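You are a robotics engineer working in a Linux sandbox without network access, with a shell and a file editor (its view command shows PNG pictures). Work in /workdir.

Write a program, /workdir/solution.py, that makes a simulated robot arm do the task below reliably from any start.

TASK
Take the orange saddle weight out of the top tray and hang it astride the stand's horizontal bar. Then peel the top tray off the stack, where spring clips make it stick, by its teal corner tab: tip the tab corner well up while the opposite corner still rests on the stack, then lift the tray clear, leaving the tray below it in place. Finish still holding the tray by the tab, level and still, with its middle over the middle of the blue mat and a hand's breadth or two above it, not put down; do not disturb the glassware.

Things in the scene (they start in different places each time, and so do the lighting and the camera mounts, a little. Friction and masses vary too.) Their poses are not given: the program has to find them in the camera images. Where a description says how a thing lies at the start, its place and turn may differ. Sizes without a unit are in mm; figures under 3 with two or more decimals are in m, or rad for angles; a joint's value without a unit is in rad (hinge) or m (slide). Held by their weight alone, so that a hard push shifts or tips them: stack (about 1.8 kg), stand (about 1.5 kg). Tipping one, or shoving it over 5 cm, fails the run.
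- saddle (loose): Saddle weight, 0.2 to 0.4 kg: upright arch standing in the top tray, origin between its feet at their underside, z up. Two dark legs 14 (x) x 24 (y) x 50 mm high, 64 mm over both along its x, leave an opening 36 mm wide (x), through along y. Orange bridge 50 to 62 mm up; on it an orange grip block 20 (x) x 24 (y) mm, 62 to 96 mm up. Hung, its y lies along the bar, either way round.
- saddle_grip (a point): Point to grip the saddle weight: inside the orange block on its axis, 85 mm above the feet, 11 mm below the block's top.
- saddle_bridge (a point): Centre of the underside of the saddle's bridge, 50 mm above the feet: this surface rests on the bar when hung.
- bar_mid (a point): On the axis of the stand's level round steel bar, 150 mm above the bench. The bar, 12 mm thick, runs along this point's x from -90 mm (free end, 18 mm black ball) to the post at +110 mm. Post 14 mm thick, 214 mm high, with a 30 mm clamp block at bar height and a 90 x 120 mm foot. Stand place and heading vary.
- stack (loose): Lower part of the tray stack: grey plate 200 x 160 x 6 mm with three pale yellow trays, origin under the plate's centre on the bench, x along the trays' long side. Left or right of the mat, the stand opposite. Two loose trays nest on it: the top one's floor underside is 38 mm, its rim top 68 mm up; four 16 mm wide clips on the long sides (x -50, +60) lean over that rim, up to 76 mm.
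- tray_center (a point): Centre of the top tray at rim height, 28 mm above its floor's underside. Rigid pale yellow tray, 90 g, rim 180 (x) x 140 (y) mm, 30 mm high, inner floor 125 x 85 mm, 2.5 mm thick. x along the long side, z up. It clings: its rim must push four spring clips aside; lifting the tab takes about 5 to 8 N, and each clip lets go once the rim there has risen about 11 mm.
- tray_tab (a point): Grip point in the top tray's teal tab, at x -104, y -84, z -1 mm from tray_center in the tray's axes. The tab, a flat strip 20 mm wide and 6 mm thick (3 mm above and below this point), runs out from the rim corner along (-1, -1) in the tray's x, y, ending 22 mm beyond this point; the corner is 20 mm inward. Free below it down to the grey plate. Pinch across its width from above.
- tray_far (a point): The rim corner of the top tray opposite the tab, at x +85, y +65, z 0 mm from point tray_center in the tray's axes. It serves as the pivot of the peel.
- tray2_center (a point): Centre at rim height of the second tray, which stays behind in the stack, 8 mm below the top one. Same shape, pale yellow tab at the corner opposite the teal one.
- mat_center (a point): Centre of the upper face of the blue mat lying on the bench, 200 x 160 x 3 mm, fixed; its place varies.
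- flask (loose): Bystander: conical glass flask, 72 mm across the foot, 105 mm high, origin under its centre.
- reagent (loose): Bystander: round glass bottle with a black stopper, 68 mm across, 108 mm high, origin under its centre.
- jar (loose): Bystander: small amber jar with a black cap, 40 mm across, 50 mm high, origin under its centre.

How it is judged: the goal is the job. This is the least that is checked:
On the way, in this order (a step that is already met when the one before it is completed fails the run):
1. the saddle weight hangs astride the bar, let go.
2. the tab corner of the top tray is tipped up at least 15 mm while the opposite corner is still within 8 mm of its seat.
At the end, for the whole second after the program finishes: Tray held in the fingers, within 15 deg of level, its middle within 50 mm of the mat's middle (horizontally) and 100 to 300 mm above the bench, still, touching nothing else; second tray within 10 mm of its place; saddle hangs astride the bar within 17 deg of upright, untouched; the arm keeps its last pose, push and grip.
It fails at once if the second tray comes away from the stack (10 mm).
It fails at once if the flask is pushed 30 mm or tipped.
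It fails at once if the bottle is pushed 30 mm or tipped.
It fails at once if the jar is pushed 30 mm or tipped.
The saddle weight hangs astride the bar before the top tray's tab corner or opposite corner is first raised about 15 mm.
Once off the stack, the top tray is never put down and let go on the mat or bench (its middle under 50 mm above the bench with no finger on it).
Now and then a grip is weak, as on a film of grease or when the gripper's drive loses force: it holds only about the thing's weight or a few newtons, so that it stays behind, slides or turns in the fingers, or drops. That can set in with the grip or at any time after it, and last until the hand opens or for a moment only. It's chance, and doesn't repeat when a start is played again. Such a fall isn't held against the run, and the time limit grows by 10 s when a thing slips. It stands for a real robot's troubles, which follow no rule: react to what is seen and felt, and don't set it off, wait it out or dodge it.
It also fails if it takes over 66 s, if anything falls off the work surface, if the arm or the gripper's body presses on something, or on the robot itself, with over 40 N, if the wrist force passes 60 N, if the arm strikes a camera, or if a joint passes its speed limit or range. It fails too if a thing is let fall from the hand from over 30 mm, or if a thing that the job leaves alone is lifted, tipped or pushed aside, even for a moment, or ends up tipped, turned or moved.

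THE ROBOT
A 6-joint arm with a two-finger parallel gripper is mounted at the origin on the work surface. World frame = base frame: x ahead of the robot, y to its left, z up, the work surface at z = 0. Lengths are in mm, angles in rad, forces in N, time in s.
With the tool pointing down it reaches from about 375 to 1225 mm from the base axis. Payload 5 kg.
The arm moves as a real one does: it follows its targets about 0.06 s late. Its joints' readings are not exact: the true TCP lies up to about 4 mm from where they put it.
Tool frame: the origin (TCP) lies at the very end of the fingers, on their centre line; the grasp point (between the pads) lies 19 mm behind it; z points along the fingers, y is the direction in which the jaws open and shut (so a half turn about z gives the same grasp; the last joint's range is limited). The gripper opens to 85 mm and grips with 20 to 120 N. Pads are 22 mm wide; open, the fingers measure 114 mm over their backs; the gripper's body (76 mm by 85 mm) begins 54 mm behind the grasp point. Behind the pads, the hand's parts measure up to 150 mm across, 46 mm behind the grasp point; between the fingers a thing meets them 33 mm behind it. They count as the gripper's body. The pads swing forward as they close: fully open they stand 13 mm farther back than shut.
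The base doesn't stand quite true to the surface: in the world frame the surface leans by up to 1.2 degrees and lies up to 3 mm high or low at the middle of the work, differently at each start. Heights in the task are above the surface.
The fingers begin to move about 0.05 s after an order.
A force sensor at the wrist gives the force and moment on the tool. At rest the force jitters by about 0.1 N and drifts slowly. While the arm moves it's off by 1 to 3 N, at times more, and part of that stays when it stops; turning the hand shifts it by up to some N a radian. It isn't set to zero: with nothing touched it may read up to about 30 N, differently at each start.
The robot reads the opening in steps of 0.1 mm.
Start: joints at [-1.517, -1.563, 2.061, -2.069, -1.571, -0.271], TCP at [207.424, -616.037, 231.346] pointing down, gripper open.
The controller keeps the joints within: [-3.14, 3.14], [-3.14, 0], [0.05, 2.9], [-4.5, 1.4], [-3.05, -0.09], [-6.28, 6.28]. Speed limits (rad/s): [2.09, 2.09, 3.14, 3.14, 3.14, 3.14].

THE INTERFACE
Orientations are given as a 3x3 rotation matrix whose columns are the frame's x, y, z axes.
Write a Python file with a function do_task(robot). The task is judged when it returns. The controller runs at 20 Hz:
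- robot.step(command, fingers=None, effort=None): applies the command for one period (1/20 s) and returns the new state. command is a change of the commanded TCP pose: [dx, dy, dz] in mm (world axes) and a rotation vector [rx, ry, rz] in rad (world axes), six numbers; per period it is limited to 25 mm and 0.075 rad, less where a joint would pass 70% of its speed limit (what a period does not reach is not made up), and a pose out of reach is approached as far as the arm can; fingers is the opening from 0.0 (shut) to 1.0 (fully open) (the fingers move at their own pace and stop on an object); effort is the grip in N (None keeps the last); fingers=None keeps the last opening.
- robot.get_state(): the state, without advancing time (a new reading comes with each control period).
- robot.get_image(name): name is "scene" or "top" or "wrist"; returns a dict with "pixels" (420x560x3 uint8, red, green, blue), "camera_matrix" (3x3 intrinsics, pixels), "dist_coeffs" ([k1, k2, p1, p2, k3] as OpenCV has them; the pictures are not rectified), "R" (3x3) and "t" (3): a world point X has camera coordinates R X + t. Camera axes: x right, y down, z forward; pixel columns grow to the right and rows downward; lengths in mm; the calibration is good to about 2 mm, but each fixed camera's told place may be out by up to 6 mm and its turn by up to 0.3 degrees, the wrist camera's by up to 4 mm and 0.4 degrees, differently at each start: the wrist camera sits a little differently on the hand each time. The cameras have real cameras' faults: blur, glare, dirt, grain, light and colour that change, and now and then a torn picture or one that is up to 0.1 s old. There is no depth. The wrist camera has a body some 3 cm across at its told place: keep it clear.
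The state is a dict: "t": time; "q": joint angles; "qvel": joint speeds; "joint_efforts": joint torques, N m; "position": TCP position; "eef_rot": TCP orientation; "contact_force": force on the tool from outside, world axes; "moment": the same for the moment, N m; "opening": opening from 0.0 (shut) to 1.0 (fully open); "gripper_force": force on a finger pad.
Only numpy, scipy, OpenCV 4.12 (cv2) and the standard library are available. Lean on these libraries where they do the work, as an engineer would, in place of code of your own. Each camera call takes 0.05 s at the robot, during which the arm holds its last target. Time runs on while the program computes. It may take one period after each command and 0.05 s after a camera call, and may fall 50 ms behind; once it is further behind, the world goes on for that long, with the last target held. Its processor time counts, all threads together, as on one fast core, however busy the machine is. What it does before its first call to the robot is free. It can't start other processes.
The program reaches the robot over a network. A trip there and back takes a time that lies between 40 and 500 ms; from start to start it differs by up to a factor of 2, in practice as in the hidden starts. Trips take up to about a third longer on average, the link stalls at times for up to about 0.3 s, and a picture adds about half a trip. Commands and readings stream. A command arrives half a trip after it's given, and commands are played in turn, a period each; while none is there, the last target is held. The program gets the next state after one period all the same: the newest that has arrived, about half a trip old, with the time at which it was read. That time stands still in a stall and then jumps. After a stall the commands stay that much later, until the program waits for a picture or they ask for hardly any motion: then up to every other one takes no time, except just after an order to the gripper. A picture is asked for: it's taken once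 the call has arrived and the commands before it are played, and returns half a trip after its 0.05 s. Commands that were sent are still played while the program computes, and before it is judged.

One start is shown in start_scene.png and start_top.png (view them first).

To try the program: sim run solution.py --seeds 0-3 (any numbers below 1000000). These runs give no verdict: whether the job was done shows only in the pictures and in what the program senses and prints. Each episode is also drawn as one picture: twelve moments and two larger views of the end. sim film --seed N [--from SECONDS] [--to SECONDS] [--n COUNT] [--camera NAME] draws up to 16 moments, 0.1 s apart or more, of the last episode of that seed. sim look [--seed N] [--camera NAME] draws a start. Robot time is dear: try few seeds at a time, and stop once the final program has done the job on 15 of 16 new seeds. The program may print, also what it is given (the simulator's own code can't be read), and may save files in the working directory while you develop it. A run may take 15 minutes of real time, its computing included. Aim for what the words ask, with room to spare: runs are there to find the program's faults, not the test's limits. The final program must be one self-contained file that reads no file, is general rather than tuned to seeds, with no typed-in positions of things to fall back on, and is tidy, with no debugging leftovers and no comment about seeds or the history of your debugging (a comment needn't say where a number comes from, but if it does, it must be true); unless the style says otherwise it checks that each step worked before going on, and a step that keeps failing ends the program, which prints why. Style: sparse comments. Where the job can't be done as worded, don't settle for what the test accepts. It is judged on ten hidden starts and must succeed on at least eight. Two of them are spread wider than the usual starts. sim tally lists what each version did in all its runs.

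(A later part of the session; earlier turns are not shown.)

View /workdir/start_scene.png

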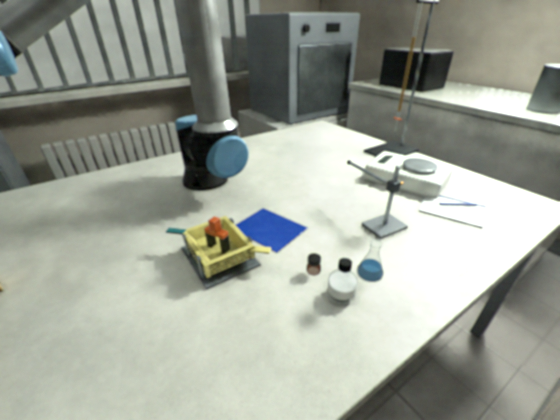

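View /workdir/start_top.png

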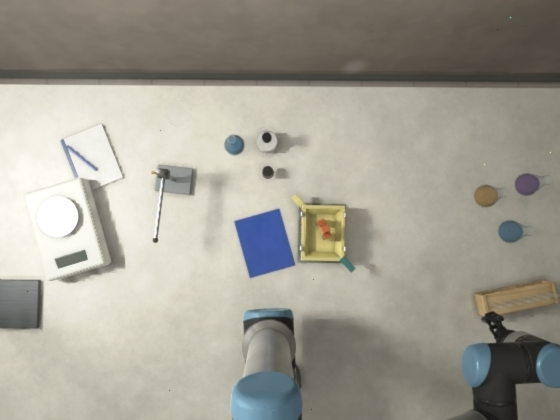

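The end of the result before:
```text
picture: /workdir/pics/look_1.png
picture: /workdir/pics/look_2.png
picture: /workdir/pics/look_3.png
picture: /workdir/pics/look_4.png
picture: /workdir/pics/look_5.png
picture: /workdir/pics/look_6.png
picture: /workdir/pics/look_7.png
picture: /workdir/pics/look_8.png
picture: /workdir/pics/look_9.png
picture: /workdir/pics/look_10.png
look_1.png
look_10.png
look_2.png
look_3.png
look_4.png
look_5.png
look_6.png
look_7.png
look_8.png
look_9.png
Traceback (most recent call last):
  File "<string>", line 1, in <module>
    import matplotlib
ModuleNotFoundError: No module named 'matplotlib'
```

```bash
cd /workdir; python3 -c "
import cv2,numpy as np
im=[cv2.imread(f'pics/look_{i}.png') for i in range(1,11)]
print([i.shape for i in im])
cv2.imwrite('m.png',np.vstack([np.hstack(im[i:i+3]) for i in (0,3,6)]))"
```

View /workdir/m.png

```text
[(420, 560, 3), (420, 560, 3), (420, 560, 3), (420, 560, 3), (420, 560, 3), (420, 560, 3), (420, 560, 3), (420, 560, 3), (420, 560, 3), (420, 560, 3)]
```

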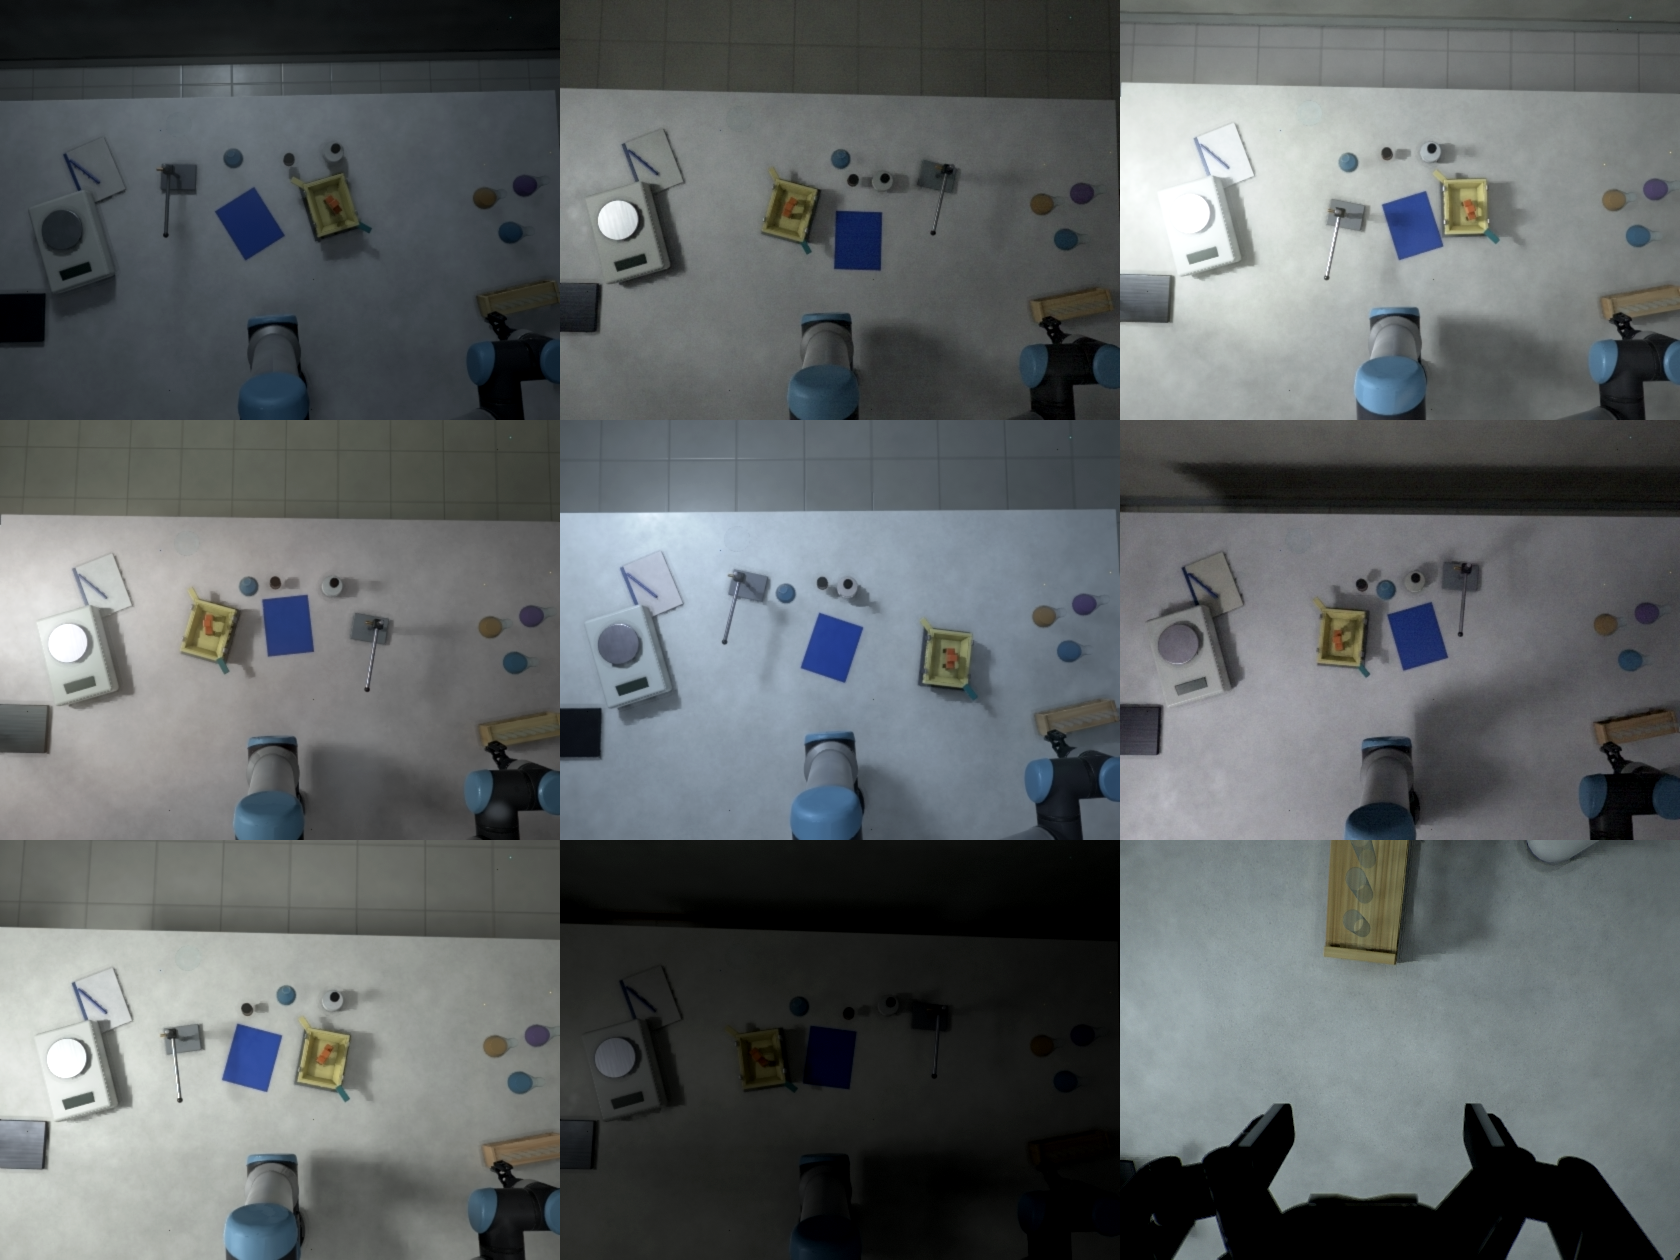

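```bash
cd /workdir; mkdir -p d; cat > p0.py <<'E'
import numpy as np, pickle, time, os
def do_task(robot):
    np.set_printoptions(precision=4,suppress=True)
    s=robot.get_state(); print(s)
    out={'s':s}
    for n in ('top','scene','wrist'):
        im=robot.get_image(n); out[n]=im
        print(n,robot.get_state()['t'],im.keys(),im['camera_matrix'],im['dist_coeffs'],im['R'],-np.array(im['R']).T@im['t'])
    R=np.array(s['eef_rot']);im=out['wrist']
    print('cam in tool',R.T@(-np.array(im['R']).T@im['t']-s['position']),R.T@np.array(im['R']).T)
    for i in range(4): print(robot.step([0]*6)['t'])
    pickle.dump(out,open(f'd/p0_{int(time.time()*1000)}.pkl','wb'))
E
sim run p0.py --seeds 8; ls d
```

```text
seed 8: ran (1.88 s)
  peaks (forces smoothed over 0.04 s; joint_speed as a share of its limit): {'wrist_N': 0.05, 'joint_speed': 0.0}
  printed:
    {'t': 0.0, 'q': array([-1.517 , -1.5633,  2.0612, -2.0688, -1.5708, -0.271 ]), 'qvel': array([-0.0013,  0.0012,  0.0001,  0.    ,  0.    ,  0.0005]), 'joint_efforts': array([  0.3674, -42.7639, -41.4001,  -4.0978,  -0.0044,  -0.0045]), 'position': array([ 207.4294, -616.0431,  231.3571]), 'eef_rot': array([[ 0.3191, -0.9477,  0.    ],
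           [-0.9477, -0.3191, -0.0001],
           [ 0.0001,  0.    , -1.    ]]), 'contact_force': array([-0.1803,  0.591 ,  8.7679]), 'moment': array([ 0.1394, -0.0436,  0.0076]), 'gripper_force': 0.0, 'opening': 0.9993793911007026}
    top 0.1 dict_keys(['pixels', 'camera_matrix', 'dist_coeffs', 'R', 't']) [[464.2925   0.     279.5   ]
     [  0.     464.2925 209.5   ]
     [  0.       0.       1.    ]] [0. 0. 0. 0. 0.] [[ 0.0232 -0.9995  0.0224]
     [-0.9979 -0.0245 -0.0601]
     [ 0.0607 -0.021  -0.9979]] [ 492.2384    2.2177 1585.8234]
    scene 0.2167 dict_keys(['pixels', 'camera_matrix', 'dist_coeffs', 'R', 't']) [[295.     0.   283.75]
     [  0.   295.   225.75]
     [  0.     0.     1.  ]] [-0.015  0.     0.     0.     0.   ] [[ 0.516   0.8564 -0.0184]
     [ 0.4509 -0.2898 -0.8442]
     [-0.7283  0.4273 -0.5356]] [1146.4004 -358.785   537.6933]
    wrist 0.3333 dict_keys(['pixels', 'camera_matrix', 'dist_coeffs', 'R', 't']) [[292.0167   0.     279.5   ]
     [  0.     296.1583 209.5   ]
     [  0.       0.       1.    ]] [-0.0428 -0.001   0.      0.      0.    ] [[-0.9476 -0.3196 -0.    ]
     [-0.3062  0.9078  0.2866]
     [-0.0916  0.2716 -0.958 ]] [ 222.827  -687.3987  373.4917]
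    cam in tool [  72.5544    8.1801 -142.1264] [[ 0.0005 -0.958  -0.2867]
     [ 1.      0.0005  0.0001]
     [ 0.     -0.2867  0.958 ]]
    0.3833
    0.4333
    0.4833
    0.5333
seed 8 drawn, picture: /workdir/pics/film_1_8.png
1 run
p0_1799213718469.pkl
```

```bash
cd /workdir; for s in $(seq 10 33); do sim look --seed $s --camera top >/dev/null; done; python3 -c "
import cv2,numpy as np
ims=[cv2.imread(f'pics/look_{i}.png') for i in list(range(1,9))+list(range(11,35))]
o=[]
for im in ims:
    c=im[100:310,90:450].astype(float); c=c/np.median(c.reshape(-1,3),0)*170
    o.append(np.clip(c,0,255).astype('uint8'))
o+= [o[0]*0]*3
cv2.imwrite('m.png',np.vstack([np.hstack(o[i:i+5]) for i in range(0,35,5)]))"
```

View /workdir/m.png

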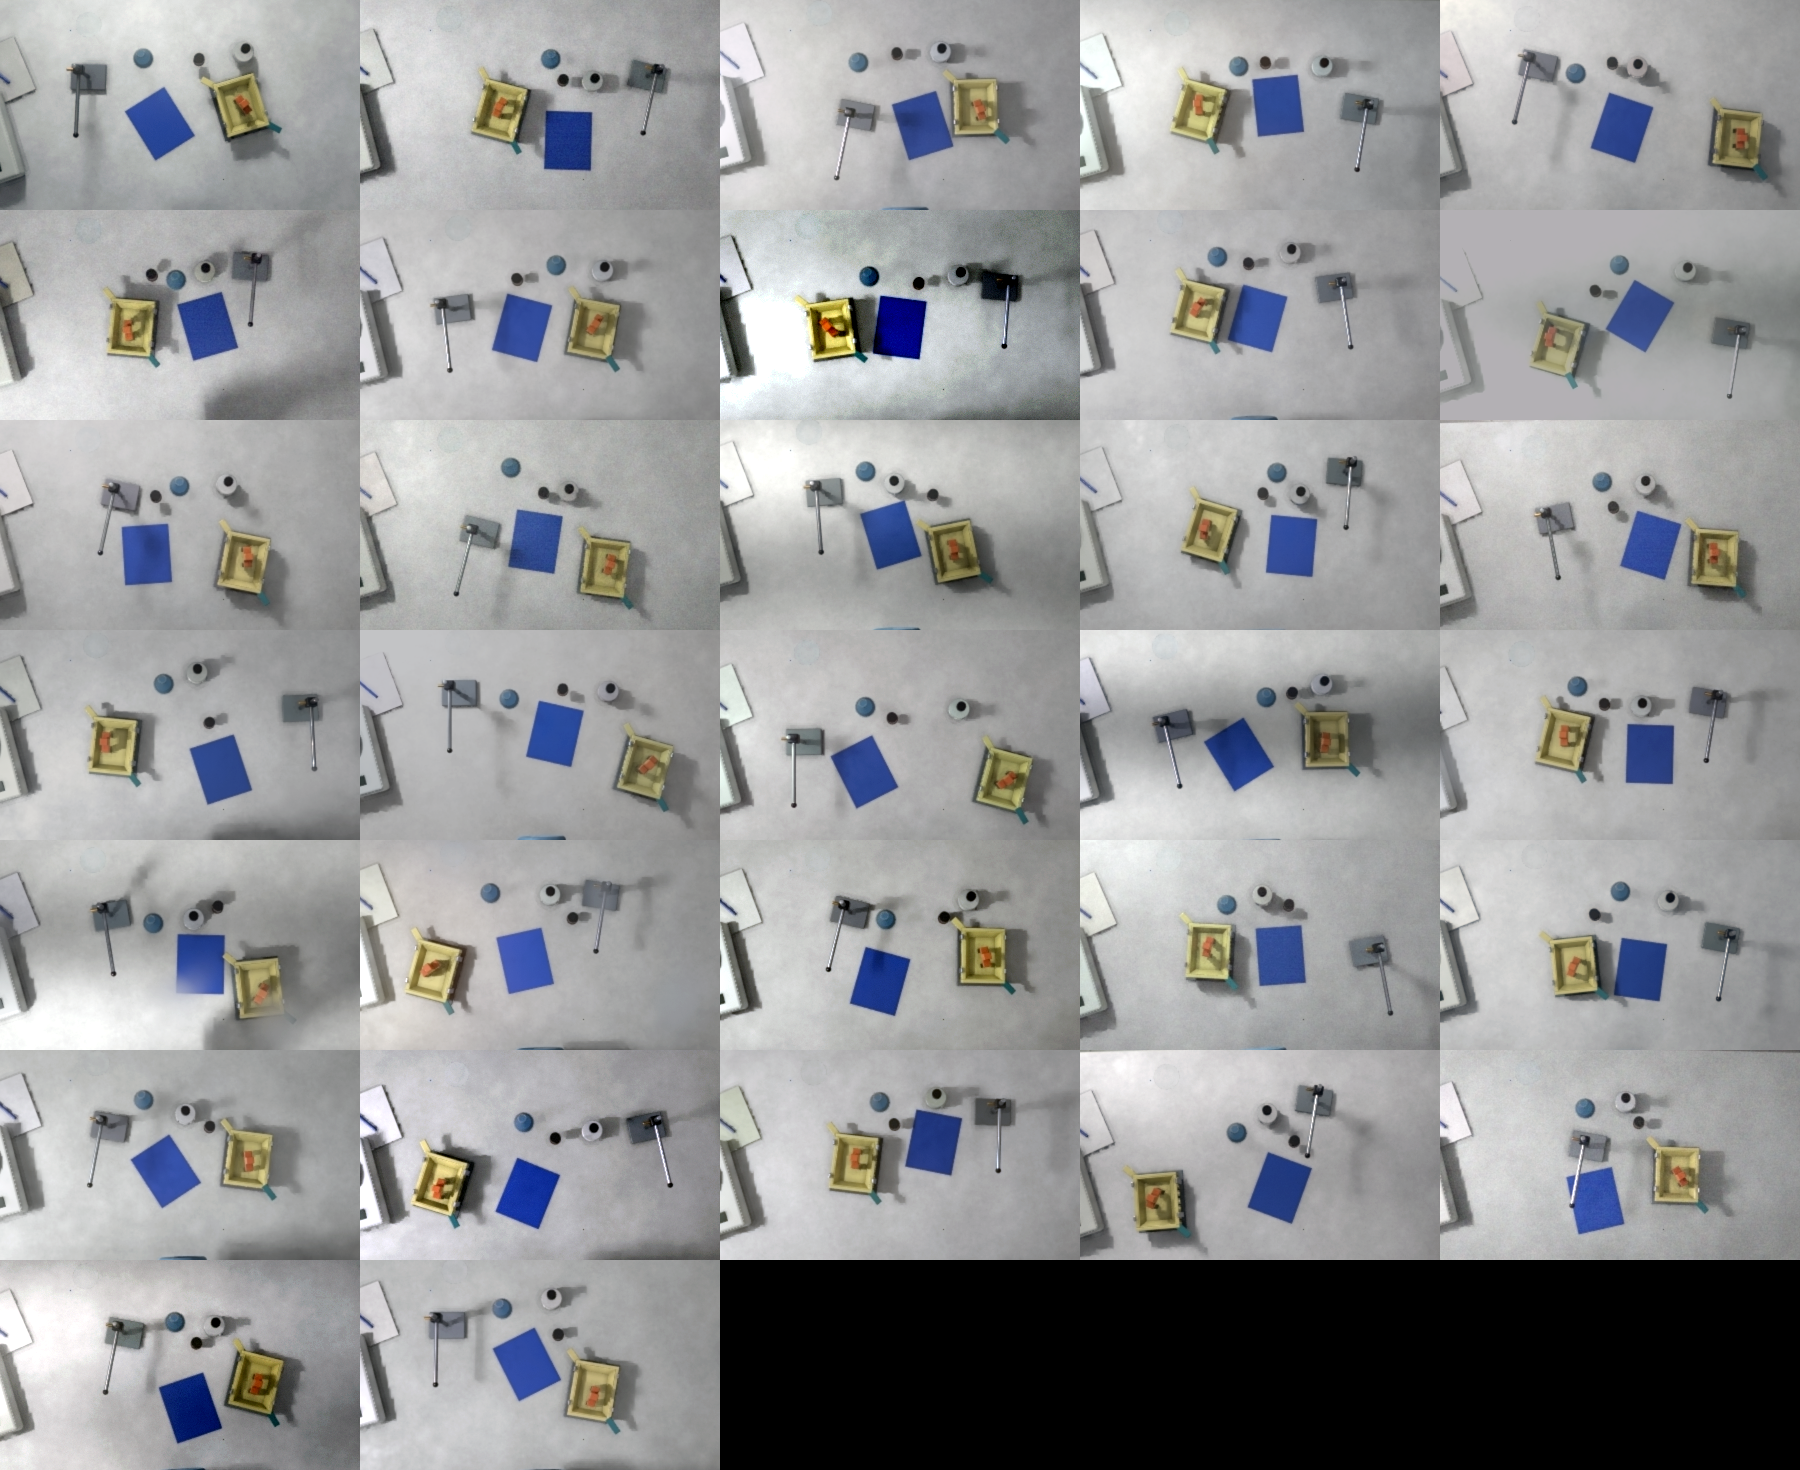

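```bash
cd /workdir; cat > base.py <<'E'
import cv2
import numpy as np
from scipy.optimize import least_squares
from scipy.spatial.transform import Rotation

cv2.setNumThreads(1)
DT = 0.05
UP = np.array([0.0, 0.0, 1.0])
BAR_Z = 150.0
RIM_Z = 68.0


class Failure(Exception):
    pass


def rot(v):
    return Rotation.from_rotvec(v).as_matrix()


def rotvec(R):
    return Rotation.from_matrix(R).as_rotvec()


def rz(a):
    return rot(a * UP)


def down(heading):
    return rz(heading) @ np.diag([1.0, -1.0, -1.0])


def wrap(a, period=2 * np.pi):
    return (a + period / 2) % period - period / 2


def blur(a, sigma):
    return cv2.GaussianBlur(a, (0, 0), sigma)


def sample(a, uv):
    flat = np.ascontiguousarray(uv.reshape(-1, uv.shape[-2], 2), np.float32)
    out = cv2.remap(a, flat, None, cv2.INTER_LINEAR, borderMode=cv2.BORDER_REPLICATE)
    return out.reshape(uv.shape[:-1] + a.shape[2:])


class View:
    def __init__(self, image):
        self.K = np.array(image["camera_matrix"], float)
        self.dist = np.array(image["dist_coeffs"], float)
        self.R = np.array(image["R"], float)
        self.t = np.array(image["t"], float)
        self.raw = np.asarray(image["pixels"], np.float32)
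        white = np.median(self.raw[105:315:4, ::4].reshape(-1, 3), axis=0)
        self.rgb = (self.raw / np.maximum(white, 1)).astype(np.float32)

    @property
    def eye(self):
        return -self.R.T @ self.t

    def project(self, X):
        c = X @ self.R.T + self.t
        z = np.maximum(c[..., 2], 1.0)
        x, y = c[..., 0] / z, c[..., 1] / z
        k1, k2, p1, p2, k3 = self.dist
        r = np.minimum(x * x + y * y, 3.0)
        g = 1 + r * (k1 + r * (k2 + r * k3))
        u = x * g + 2 * p1 * x * y + p2 * (r + 2 * x * x)
        v = y * g + 2 * p2 * x * y + p1 * (r + 2 * y * y)
        return np.stack([u * self.K[0, 0] + self.K[0, 2], v * self.K[1, 1] + self.K[1, 2]], -1)

    def plan(self, z, corner, shape, step):
        i, j = np.mgrid[:shape[0], :shape[1]]
        X = np.stack([corner[0] + i * step, corner[1] + j * step, np.full(shape, float(z))], -1)
        return sample(self.rgb, self.project(X))


def colours(rgb):
    r, g, b = np.moveaxis(rgb, -1, 0)
    s = rgb.max(-1) + 0.08
    return {"blue": (b - np.maximum(r, g)) / s, "yellow": (np.minimum(r, g) - b - np.abs(r - g)) / s,
            "orange": (r - np.maximum(g, b)) / s, "teal": (np.minimum(g, b) - r - np.abs(g - b)) / s}


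AREA, CELLS, CELL = np.array([260.0, -640.0]), (180, 320), 4.0


def stencil(heading, boxes, half):
    i, j = np.mgrid[-half:half + 1, -half:half + 1] * CELL
    x = i * np.cos(heading) + j * np.sin(heading)
    y = j * np.cos(heading) - i * np.sin(heading)
    k = np.zeros(x.shape, np.float32)
    for cx, cy, hx, hy, w in boxes:
        m = np.clip((hx - abs(x - cx)) / CELL + 0.5, 0, 1) * np.clip((hy - abs(y - cy)) / CELL + 0.5, 0, 1)
        k += w * m / m.sum()
    return k


def match(a, heading, boxes, half):
    return cv2.filter2D(a, -1, stencil(heading, boxes, half), borderType=cv2.BORDER_REPLICATE)


def peak(score):
    k, i, j = np.unravel_index(np.argmax(score), score.shape)
    return AREA + CELL * np.array([i, j]), k, score[k, i, j]


def find_mat(top):
    blue = np.clip(colours(blur(top.plan(3, AREA, CELLS, CELL), 1))["blue"], 0, 0.25)
    turns = np.radians(np.arange(0, 180, 10))
    xy, _, score = peak(np.array([match(blue, a, [(0, 0, 100, 80, 1)], 33) for a in turns]))
    if score < 0.1:
        raise Failure("the mat is not in the top picture")
    return xy


def find_stack(top):
    c = colours(blur(top.plan(RIM_Z, AREA, CELLS, CELL), 0.8))
    yellow = np.clip(c["yellow"], 0, 0.15)
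    turns = np.radians(np.arange(-90, 90, 6))
    box = [(0, 0, 90, 70, 2), (0, 0, 110, 90, -1.2)]
    xy, k, score = peak(np.array([match(yellow, a, box, 37) for a in turns]))
    if score < 0.04:
        raise Failure("the stack is not in the top picture")
    return xy, turns[k]


def find_stand(top):
    def shade(z):
        g = np.log(top.plan(z, AREA, CELLS, CELL).mean(-1) + 0.05)
        wide = cv2.resize(g, None, fx=0.25, fy=0.25, interpolation=cv2.INTER_AREA)
        wide = cv2.morphologyEx(wide, cv2.MORPH_CLOSE, np.ones((11, 11), np.uint8))
        return g, cv2.resize(wide, CELLS[::-1]) - g

    g, _ = shade(BAR_Z)
    foot = np.clip(shade(8)[1], 0, 0.5)
    c = colours(blur(top.plan(8, AREA, CELLS, CELL), 1))
    foot[np.maximum(c["blue"], c["yellow"]) > 0.17] = 0
    ring = cv2.morphologyEx(g, cv2.MORPH_CLOSE, np.ones((7, 7), np.uint8))
    ball = np.clip(blur(ring - g, 1), 0, 0.7)
    turns = np.radians(np.arange(-60, 61, 3))
    score = []
    for a in turns:
        gx, gy = cv2.Sobel(g, -1, 0, 1) / 8, cv2.Sobel(g, -1, 1, 0) / 8
        across, along = abs(gy * np.cos(a) - gx * np.sin(a)), abs(gx * np.cos(a) + gy * np.sin(a))
        edge = np.clip(across - along, 0, 0.1).astype(np.float32)
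        bar = match(edge, a, [(-25, 0, 55, 8, 1), (-25, 20, 55, 6, -0.7), (-25, -20, 55, 6, -0.7)], 24)
        end = match(ball, a, [(-90, 0, 4, 4, 1)], 25)
        base = match(foot, a, [(110, 0, 45, 60, 1.8), (110, 0, 60, 75, -1.2)], 48)
        score.append(np.maximum(bar, 0) * (0.15 + end) * (0.03 + np.maximum(base, 0)))
    xy, k, best = peak(np.array(score))
    return xy, turns[k], best


class Arm:
    def __init__(self, robot):
        self.robot = robot
        self.state = robot.get_state()
        self.p = np.array(self.state["position"], float)
        self.R = np.array(self.state["eef_rot"], float)

    def step(self, p=None, R=None, **grip):
        p = self.p if p is None else np.array(p, float)
        R = self.R if R is None else R
        self.state = self.robot.step(np.r_[p - self.p, rotvec(R @ self.R.T)], **grip)
        self.p, self.R = p, R

    def wait(self, seconds, **grip):
        for _ in range(max(1, round(seconds / DT))):
            self.step(**grip)
            grip = {}

    def move(self, p, R=None, speed=420.0, spin=1.2, accel=1200.0):
        p0, R0 = self.p, self.R
        d = np.asarray(p, float) - p0
        w = np.zeros(3) if R is None else rotvec(R @ R0.T)
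        length = max(np.linalg.norm(d), np.linalg.norm(w) * speed / spin, 1e-3)
        ramp = min(speed / accel, np.sqrt(length / accel))
        n = int(np.ceil((length / (accel * ramp) + ramp) / DT))
        t = (np.arange(n) + 0.5) * DT
        v = np.minimum(np.minimum(t, n * DT - t) / ramp, 1)
        for s in np.cumsum(v) / v.sum():
            self.step(p0 + s * d, rot(s * w) @ R0)
E
cat > t0.py <<'E'
from base import *
import pickle,glob,time
cal=pickle.load(open(glob.glob('d/p0*')[0],'rb'))['top']
o=[]
for i in list(range(1,9))+list(range(11,35)):
    im=cv2.imread(f'pics/look_{i}.png'); v=View(dict(cal,pixels=im[...,::-1]))
    t=time.time();m=find_mat(v);s,a=find_stack(v);b,h,sc=find_stand(v)
    print(i,m,s,round(np.degrees(a)),b,round(np.degrees(h)),round(sc,4),round(time.time()-t,2))
    c=np.clip(v.rgb[...,::-1]*170,0,255).astype('uint8').copy()
    P=lambda X:tuple(v.project(np.array(X,float)).round().astype(int))
    cv2.circle(c,P([*m,3]),3,(0,0,255));cv2.line(c,P([*s,68]),P(np.r_[s,68]+rz(a)[:,0]*90),(255,0,0))
    cv2.line(c,P(np.r_[b,150]-rz(h)[:,0]*90),P(np.r_[b,150]+rz(h)[:,0]*110),(0,0,255))
    o.append(c[100:310,90:450])
o+= [o[0]*0]*3
cv2.imwrite('m.png',np.vstack([np.hstack(o[i:i+5]) for i in range(0,35,5)]))
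E
python3 t0.py
```

View /workdir/m.png

```text
1 [540.  72.] [ 604. -196.] 18 [584. 320.] 0 0.0286 0.72
2 [484. -96.] [580. 132.] -12 [ 604. -340.] -12 0.0292 0.66
3 [536. -76.] [ 604. -248.] 0 [456. 172.] -12 0.0202 0.66
4 [604. -56.] [580. 204.] -12 [ 492. -320.] -12 0.0238 0.69
5 [528.  -4.] [ 500. -388.] -6 [624. 308.] -12 0.0309 0.71
6 [568. -92.] [556. 160.] -6 [ 664. -224.] -6 0.0278 0.66
7 [560.  64.] [ 560. -172.] -12 [508. 284.] 6 0.0307 0.67
8 [564.   4.] [544. 232.] 12 [ 596. -336.] -12 0.0115 0.67
11 [592.  12.] [612. 204.] -12 [ 592. -268.] 9 0.0257 0.73
12 [604. -64.] [500. 204.] -12 [ 440. -356.] -9 0.0156 0.7
13 [500. 116.] [ 484. -212.] -12 [588. 228.] -12 0.0232 0.66
14 [548.  16.] [ 464. -212.] -6 [464. 232.] -15 0.0245 0.65
15 [568.  32.] [ 516. -176.] 12 [596. 252.] 6 0.0328 0.69
16 [ 536. -108.] [576. 168.] -18 [ 684. -272.] -3 0.0222 0.7
17 [ 540. -104.] [ 500. -312.] -6 [516. 208.] 12 0.0235 0.67
18 [ 492. -140.] [560. 220.] -6 [ 592. -416.] 3 0.0169 0.68
19 [612. -48.] [ 504. -348.] -18 [628. 280.] 0 0.0302 0.67
20 [476. 120.] [ 464. -344.] -18 [464. 320.] 0 0.0293 0.68
21 [536.  72.] [ 592. -220.] 0 [520. 268.] 15 0.029 0.66
22 [ 544. -100.] [584. 188.] -12 [ 612. -280.] -9 0.0286 0.71
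23 [544. -68.] [ 472. -256.] 6 [592. 224.] 12 0.0308 0.66
24 [548.  52.] [508. 348.] -12 [ 672. -188.] -9 0.0202 0.67
25 [480.  68.] [ 568. -264.] 6 [604. 200.] -12 0.031 0.66
26 [572. -68.] [576. 168.] 0 [ 480. -388.] 12 0.0162 0.71
27 [524. -68.] [528. 152.] 6 [ 524. -324.] -9 0.0262 0.69
28 [548.  52.] [ 592. -224.] -6 [584. 260.] -9 0.0278 0.71
29 [472.  40.] [504. 324.] -12 [ 600. -380.] 15 0.0276 0.66
30 [ 652. -112.] [572. 152.] -6 [ 644. -308.] -3 0.0235 0.69
31 [496. -68.] [440. 332.] 6 [ 688. -160.] -9 0.024 0.63
32 [448.  84.] [ 540. -184.] 0 [524. 132.] -9 0.0175 0.73
33 [460. -36.] [ 552. -252.] -18 [596. 212.] -9 0.0305 0.67
34 [608.  48.] [ 524. -176.] -6 [620. 320.] 0 0.0272 0.65
```

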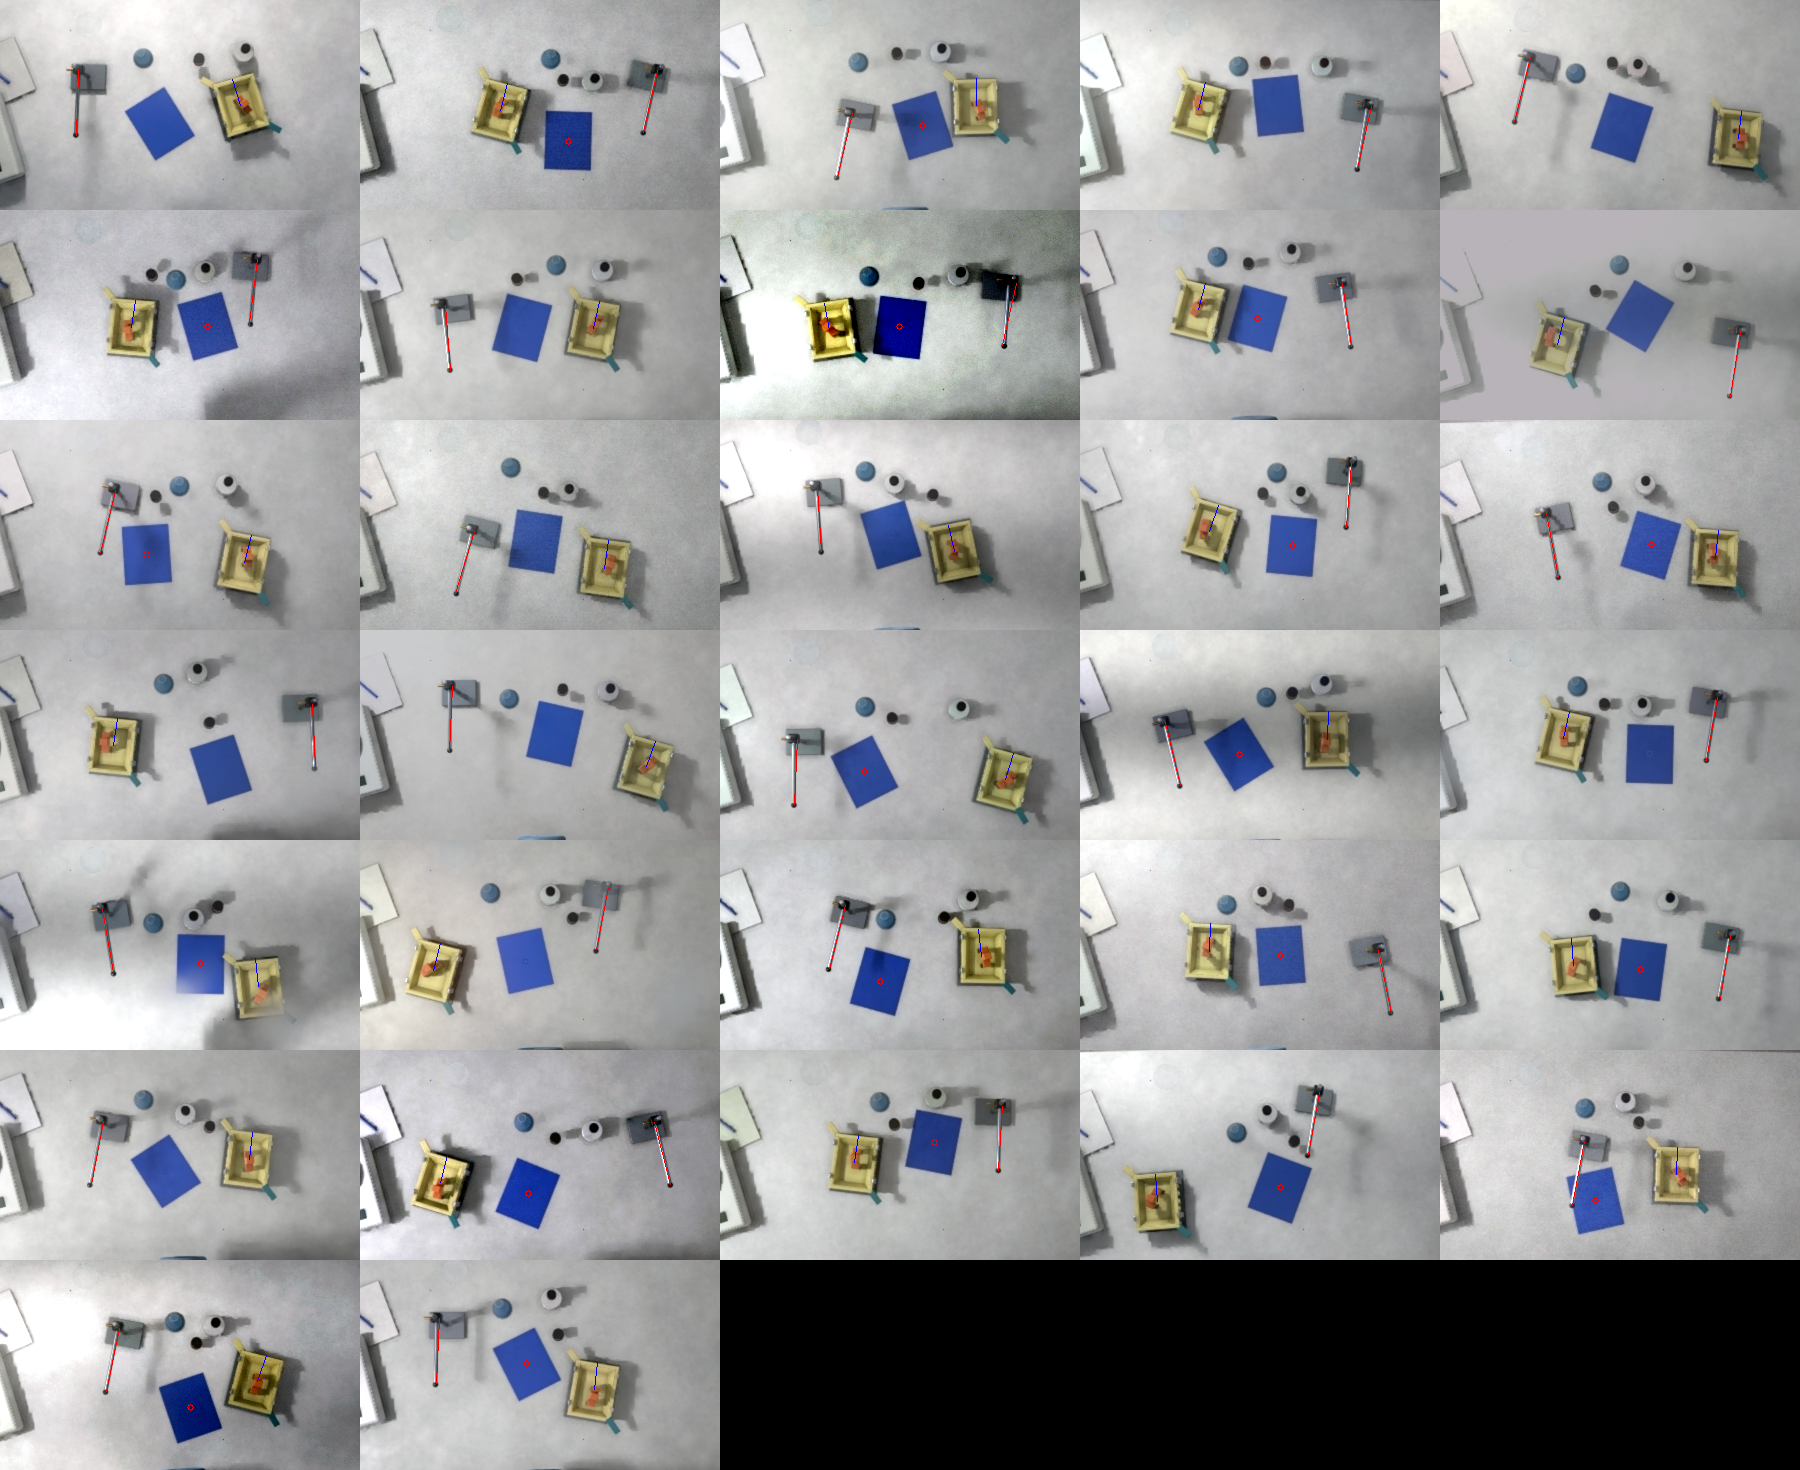

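```bash
cd /workdir; cat > p1.py <<'E'
exec(open('/workdir/base.py').read())
import pickle,time
def do_task(robot):
    arm=Arm(robot); out=[]
    def snap(tag,n='wrist'):
        arm.wait(0.25); im=robot.get_image(n); out.append((tag,im,robot.get_state())); 
        s=robot.get_state(); print(tag,round(s['t'],2),np.round(s['position']-arm.p,2),np.round(s['contact_force'],2),np.round(s['moment'],3),s['opening']); return View(im)
    top=snap('top','top'); snap('scene','scene')
    m=find_mat(top);s,a=find_stack(top);b,h,sc=find_stand(top)
    print(m,s,a,b,h)
    S=lambda x,y,z: np.r_[s,z]+rz(a)@[x,y,0]
    B=lambda x,y,z: np.r_[b,z]+rz(h)@[x,y,0]
    arm.move([450,-350,300],down(0))
    arm.move(B(-30,50,290),down(h)); snap('barL')
    arm.move(B(-30,-50,290)); snap('barR')
    arm.move(B(-10,0,240)); arm.wait(.6,fingers=20/85);snap('barC')
    arm.wait(.6,fingers=0);snap('shut')
    arm.move(B(-10,0,290)); arm.wait(.05,fingers=1)
    arm.move(S(-20,-20,290),down(a+np.pi/4));arm.move(S(-20,-20,190));snap('tray')
    arm.move(S(0,0,170),down(a+np.pi/2));snap('sad')
    arm.move(S(-104,-84,170),down(a+np.pi/4));arm.wait(.05,fingers=.55);arm.move(S(-104,-84,105));snap('tab')
    snap('scene2','scene');snap('top2','top')
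    pickle.dump(out,open(f'/workdir/d/p1_{int(time.time()*1000)}.pkl','wb'))
E
for s in 8 11 22; do sim run p1.py --seeds $s; done; cat > show.py <<'E'
import pickle,sys,cv2,numpy as np
o=[]
for f in sys.argv[2:]:
  for tag,im,s in pickle.load(open(f,'rb')):
    if sys.argv[1]!='all' and not any(tag.startswith(k) for k in sys.argv[1].split(',')): continue
    c=np.ascontiguousarray(im['pixels'][...,::-1]);cv2.putText(c,tag,(5,20),0,.7,(0,0,255),2);o.append(c)
while len(o)%3:o.append(o[0]*0)
cv2.imwrite('m.png',np.vstack([np.hstack(o[i:i+3]) for i in range(0,len(o),3)]))
E
python3 show.py tray,sad,tab d/p1*; cp m.png m1.png; python3 show.py barL,barC,shut d/p1*
```

View /workdir/m1.png

View /workdir/m.png

```text
seed 8: ran (16.05 s, 0.62 s of it while the program computed)
  peaks (forces smoothed over 0.04 s; joint_speed as a share of its limit): {'wrist_N': 5.85, 'joint_speed': 0.36}
  printed:
    top 0.34 [-0.02  0.   -0.03] [-0.13  0.63  8.71] [ 0.146 -0.047  0.008] 0.9993793911007026
    scene 0.72 [-0.01  0.01 -0.01] [-0.26  0.79  8.73] [ 0.156 -0.041  0.01 ] 0.9993793911007026
    [564.   4.] [544. 228.] 0.20943951023931956 [ 648. -328.] 0.0
    barL 4.04 [ 0.04  0.05 -0.05] [2.7  0.86 8.7 ] [ 0.091  0.13  -0.048] 0.9993793911007026
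    barR 5.01 [-0.01 -0.01 -0.01] [2.97 0.99 8.63] [ 0.085  0.126 -0.037] 0.9993793911007026
    barC 6.49 [-0.    0.   -0.01] [2.81 0.66 8.66] [ 0.094  0.115 -0.037] 0.23484777517564404
    shut 7.46 [ 0.    0.01 -0.01] [2.89 0.57 8.76] [ 0.092  0.128 -0.034] 0.0
    tray 10.59 [-0.01  0.01 -0.03] [4.03 2.98 8.84] [-0.047  0.166 -0.024] 0.9993793911007026
    sad 12.02 [-0.02  0.   -0.03] [3.19 4.61 8.84] [-0.135  0.058  0.016] 0.9993793911007026
    tab 13.99 [-0.01  0.01 -0.03] [3.97 3.22 8.65] [-0.054  0.151 -0.029] 0.5501053864168618
    scene2 14.36 [-0.01  0.01 -0.01] [3.82 3.3  8.91] [-0.043  0.144 -0.029] 0.5501053864168618
    top2 14.72 [-0.01  0.   -0.01] [3.97 3.19 8.64] [-0.059  0.143 -0.025] 0.5501053864168618
seed 8 drawn, picture: /workdir/pics/film_2_8.png
1 run
seed 11: ran (16.02 s, 0.56 s of it while the program computed)
  peaks (forces smoothed over 0.04 s; joint_speed as a share of its limit): {'wrist_N': 2.14, 'joint_speed': 0.45}
  printed:
    top 0.37 [-0.03  0.01 -0.01] [-8.03  5.33 -6.26] [ 0.036  0.01  -0.04 ] 0.9993793911007026
    scene 0.77 [-0.01  0.   -0.01] [-8.17  5.08 -6.19] [ 0.042  0.003 -0.042] 0.9993793911007026
    [604. -36.] [504. 236.] -0.20943951023931956 [ 424. -328.] -0.20943951023931956
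    barL 3.68 [-0.01  0.02  0.  ] [-7.1  5.4 -6. ] [-0.022  0.04   0.061] 0.9993793911007026
    barR 4.69 [-0.02 -0.   -0.02] [-7.31  5.54 -6.15] [-0.018  0.03   0.07 ] 0.9993793911007026
    barC 6.2 [-0.01  0.01 -0.02] [-7.45  5.26 -5.96] [-0.022  0.03   0.062] 0.23484777517564404
    shut 7.21 [-0.01  0.01 -0.  ] [-7.36  5.29 -5.88] [-0.027  0.043  0.058] 0.0
    tray 10.42 [-0.01  0.01 -0.01] [-6.98  6.21 -5.9 ] [-0.068  0.021  0.102] 0.9993793911007026
    sad 11.88 [-0.01  0.01 -0.02] [-7.32  6.62 -6.01] [-0.087 -0.022  0.074] 0.9993793911007026
    tab 13.88 [-0.01  0.01 -0.02] [-6.95  6.2  -6.25] [-0.064  0.023  0.106] 0.5501053864168618
    scene2 14.29 [-0.01  0.01 -0.  ] [-7.06  6.06 -5.99] [-0.065  0.023  0.103] 0.5501053864168618
    top2 14.69 [-0.02  0.01 -0.02] [-7.18  6.2  -6.15] [-0.063  0.024  0.098] 0.5501053864168618
seed 11 drawn, picture: /workdir/pics/film_3_11.png
1 run
seed 22: ran (17.45 s, 0.51 s of it while the program computed)
  peaks (forces smoothed over 0.04 s; joint_speed as a share of its limit): {'wrist_N': 2.16, 'joint_speed': 0.45}
  printed:
    top 0.37 [ 0.    0.01 -0.01] [ -4.59 -11.57 -19.79] [ 0.037  0.733 -0.44 ] 0.9993793911007026
    scene 0.78 [ 0.   -0.    0.01] [ -4.45 -11.24 -19.73] [ 0.045  0.737 -0.436] 0.9993793911007026
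    [540. -36.] [ 464. -220.] 0.10471975511965978 [596. 244.] 0.15707963267948966
    barL 5.18 [0.01 0.   0.03] [ -3.59 -11.59 -19.69] [-0.823  0.481 -0.128] 0.9993793911007026
    barR 6.2 [-0.01 -0.01  0.01] [ -3.49 -11.54 -19.62] [-0.825  0.48  -0.12 ] 0.9993793911007026
    barC 7.71 [-0.   -0.01  0.01] [ -3.35 -11.64 -19.6 ] [-0.835  0.477 -0.128] 0.23484777517564404
    shut 8.72 [0.01 0.   0.02] [ -3.43 -11.78 -19.71] [-0.832  0.477 -0.129] 0.0
    tray 11.82 [-0.01  0.   -0.01] [ -2.89 -11.38 -19.52] [-0.949 -0.033  0.165] 0.9993793911007026
    sad 13.28 [-0.   -0.01  0.01] [ -3.37 -10.6  -19.53] [-0.653 -0.489  0.379] 0.9993793911007026
    tab 15.3 [-0.01 -0.01  0.  ] [ -3.22 -11.3  -19.57] [-0.942 -0.038  0.17 ] 0.5501053864168618
    scene2 15.71 [-0.01 -0.    0.01] [ -3.2  -11.25 -19.53] [-0.937 -0.029  0.163] 0.5501053864168618
    top2 16.12 [ 0.   -0.01  0.02] [ -2.97 -11.21 -19.57] [-0.924 -0.03   0.165] 0.5501053864168618
seed 22 drawn, picture: /workdir/pics/film_4_22.png
1 run
```

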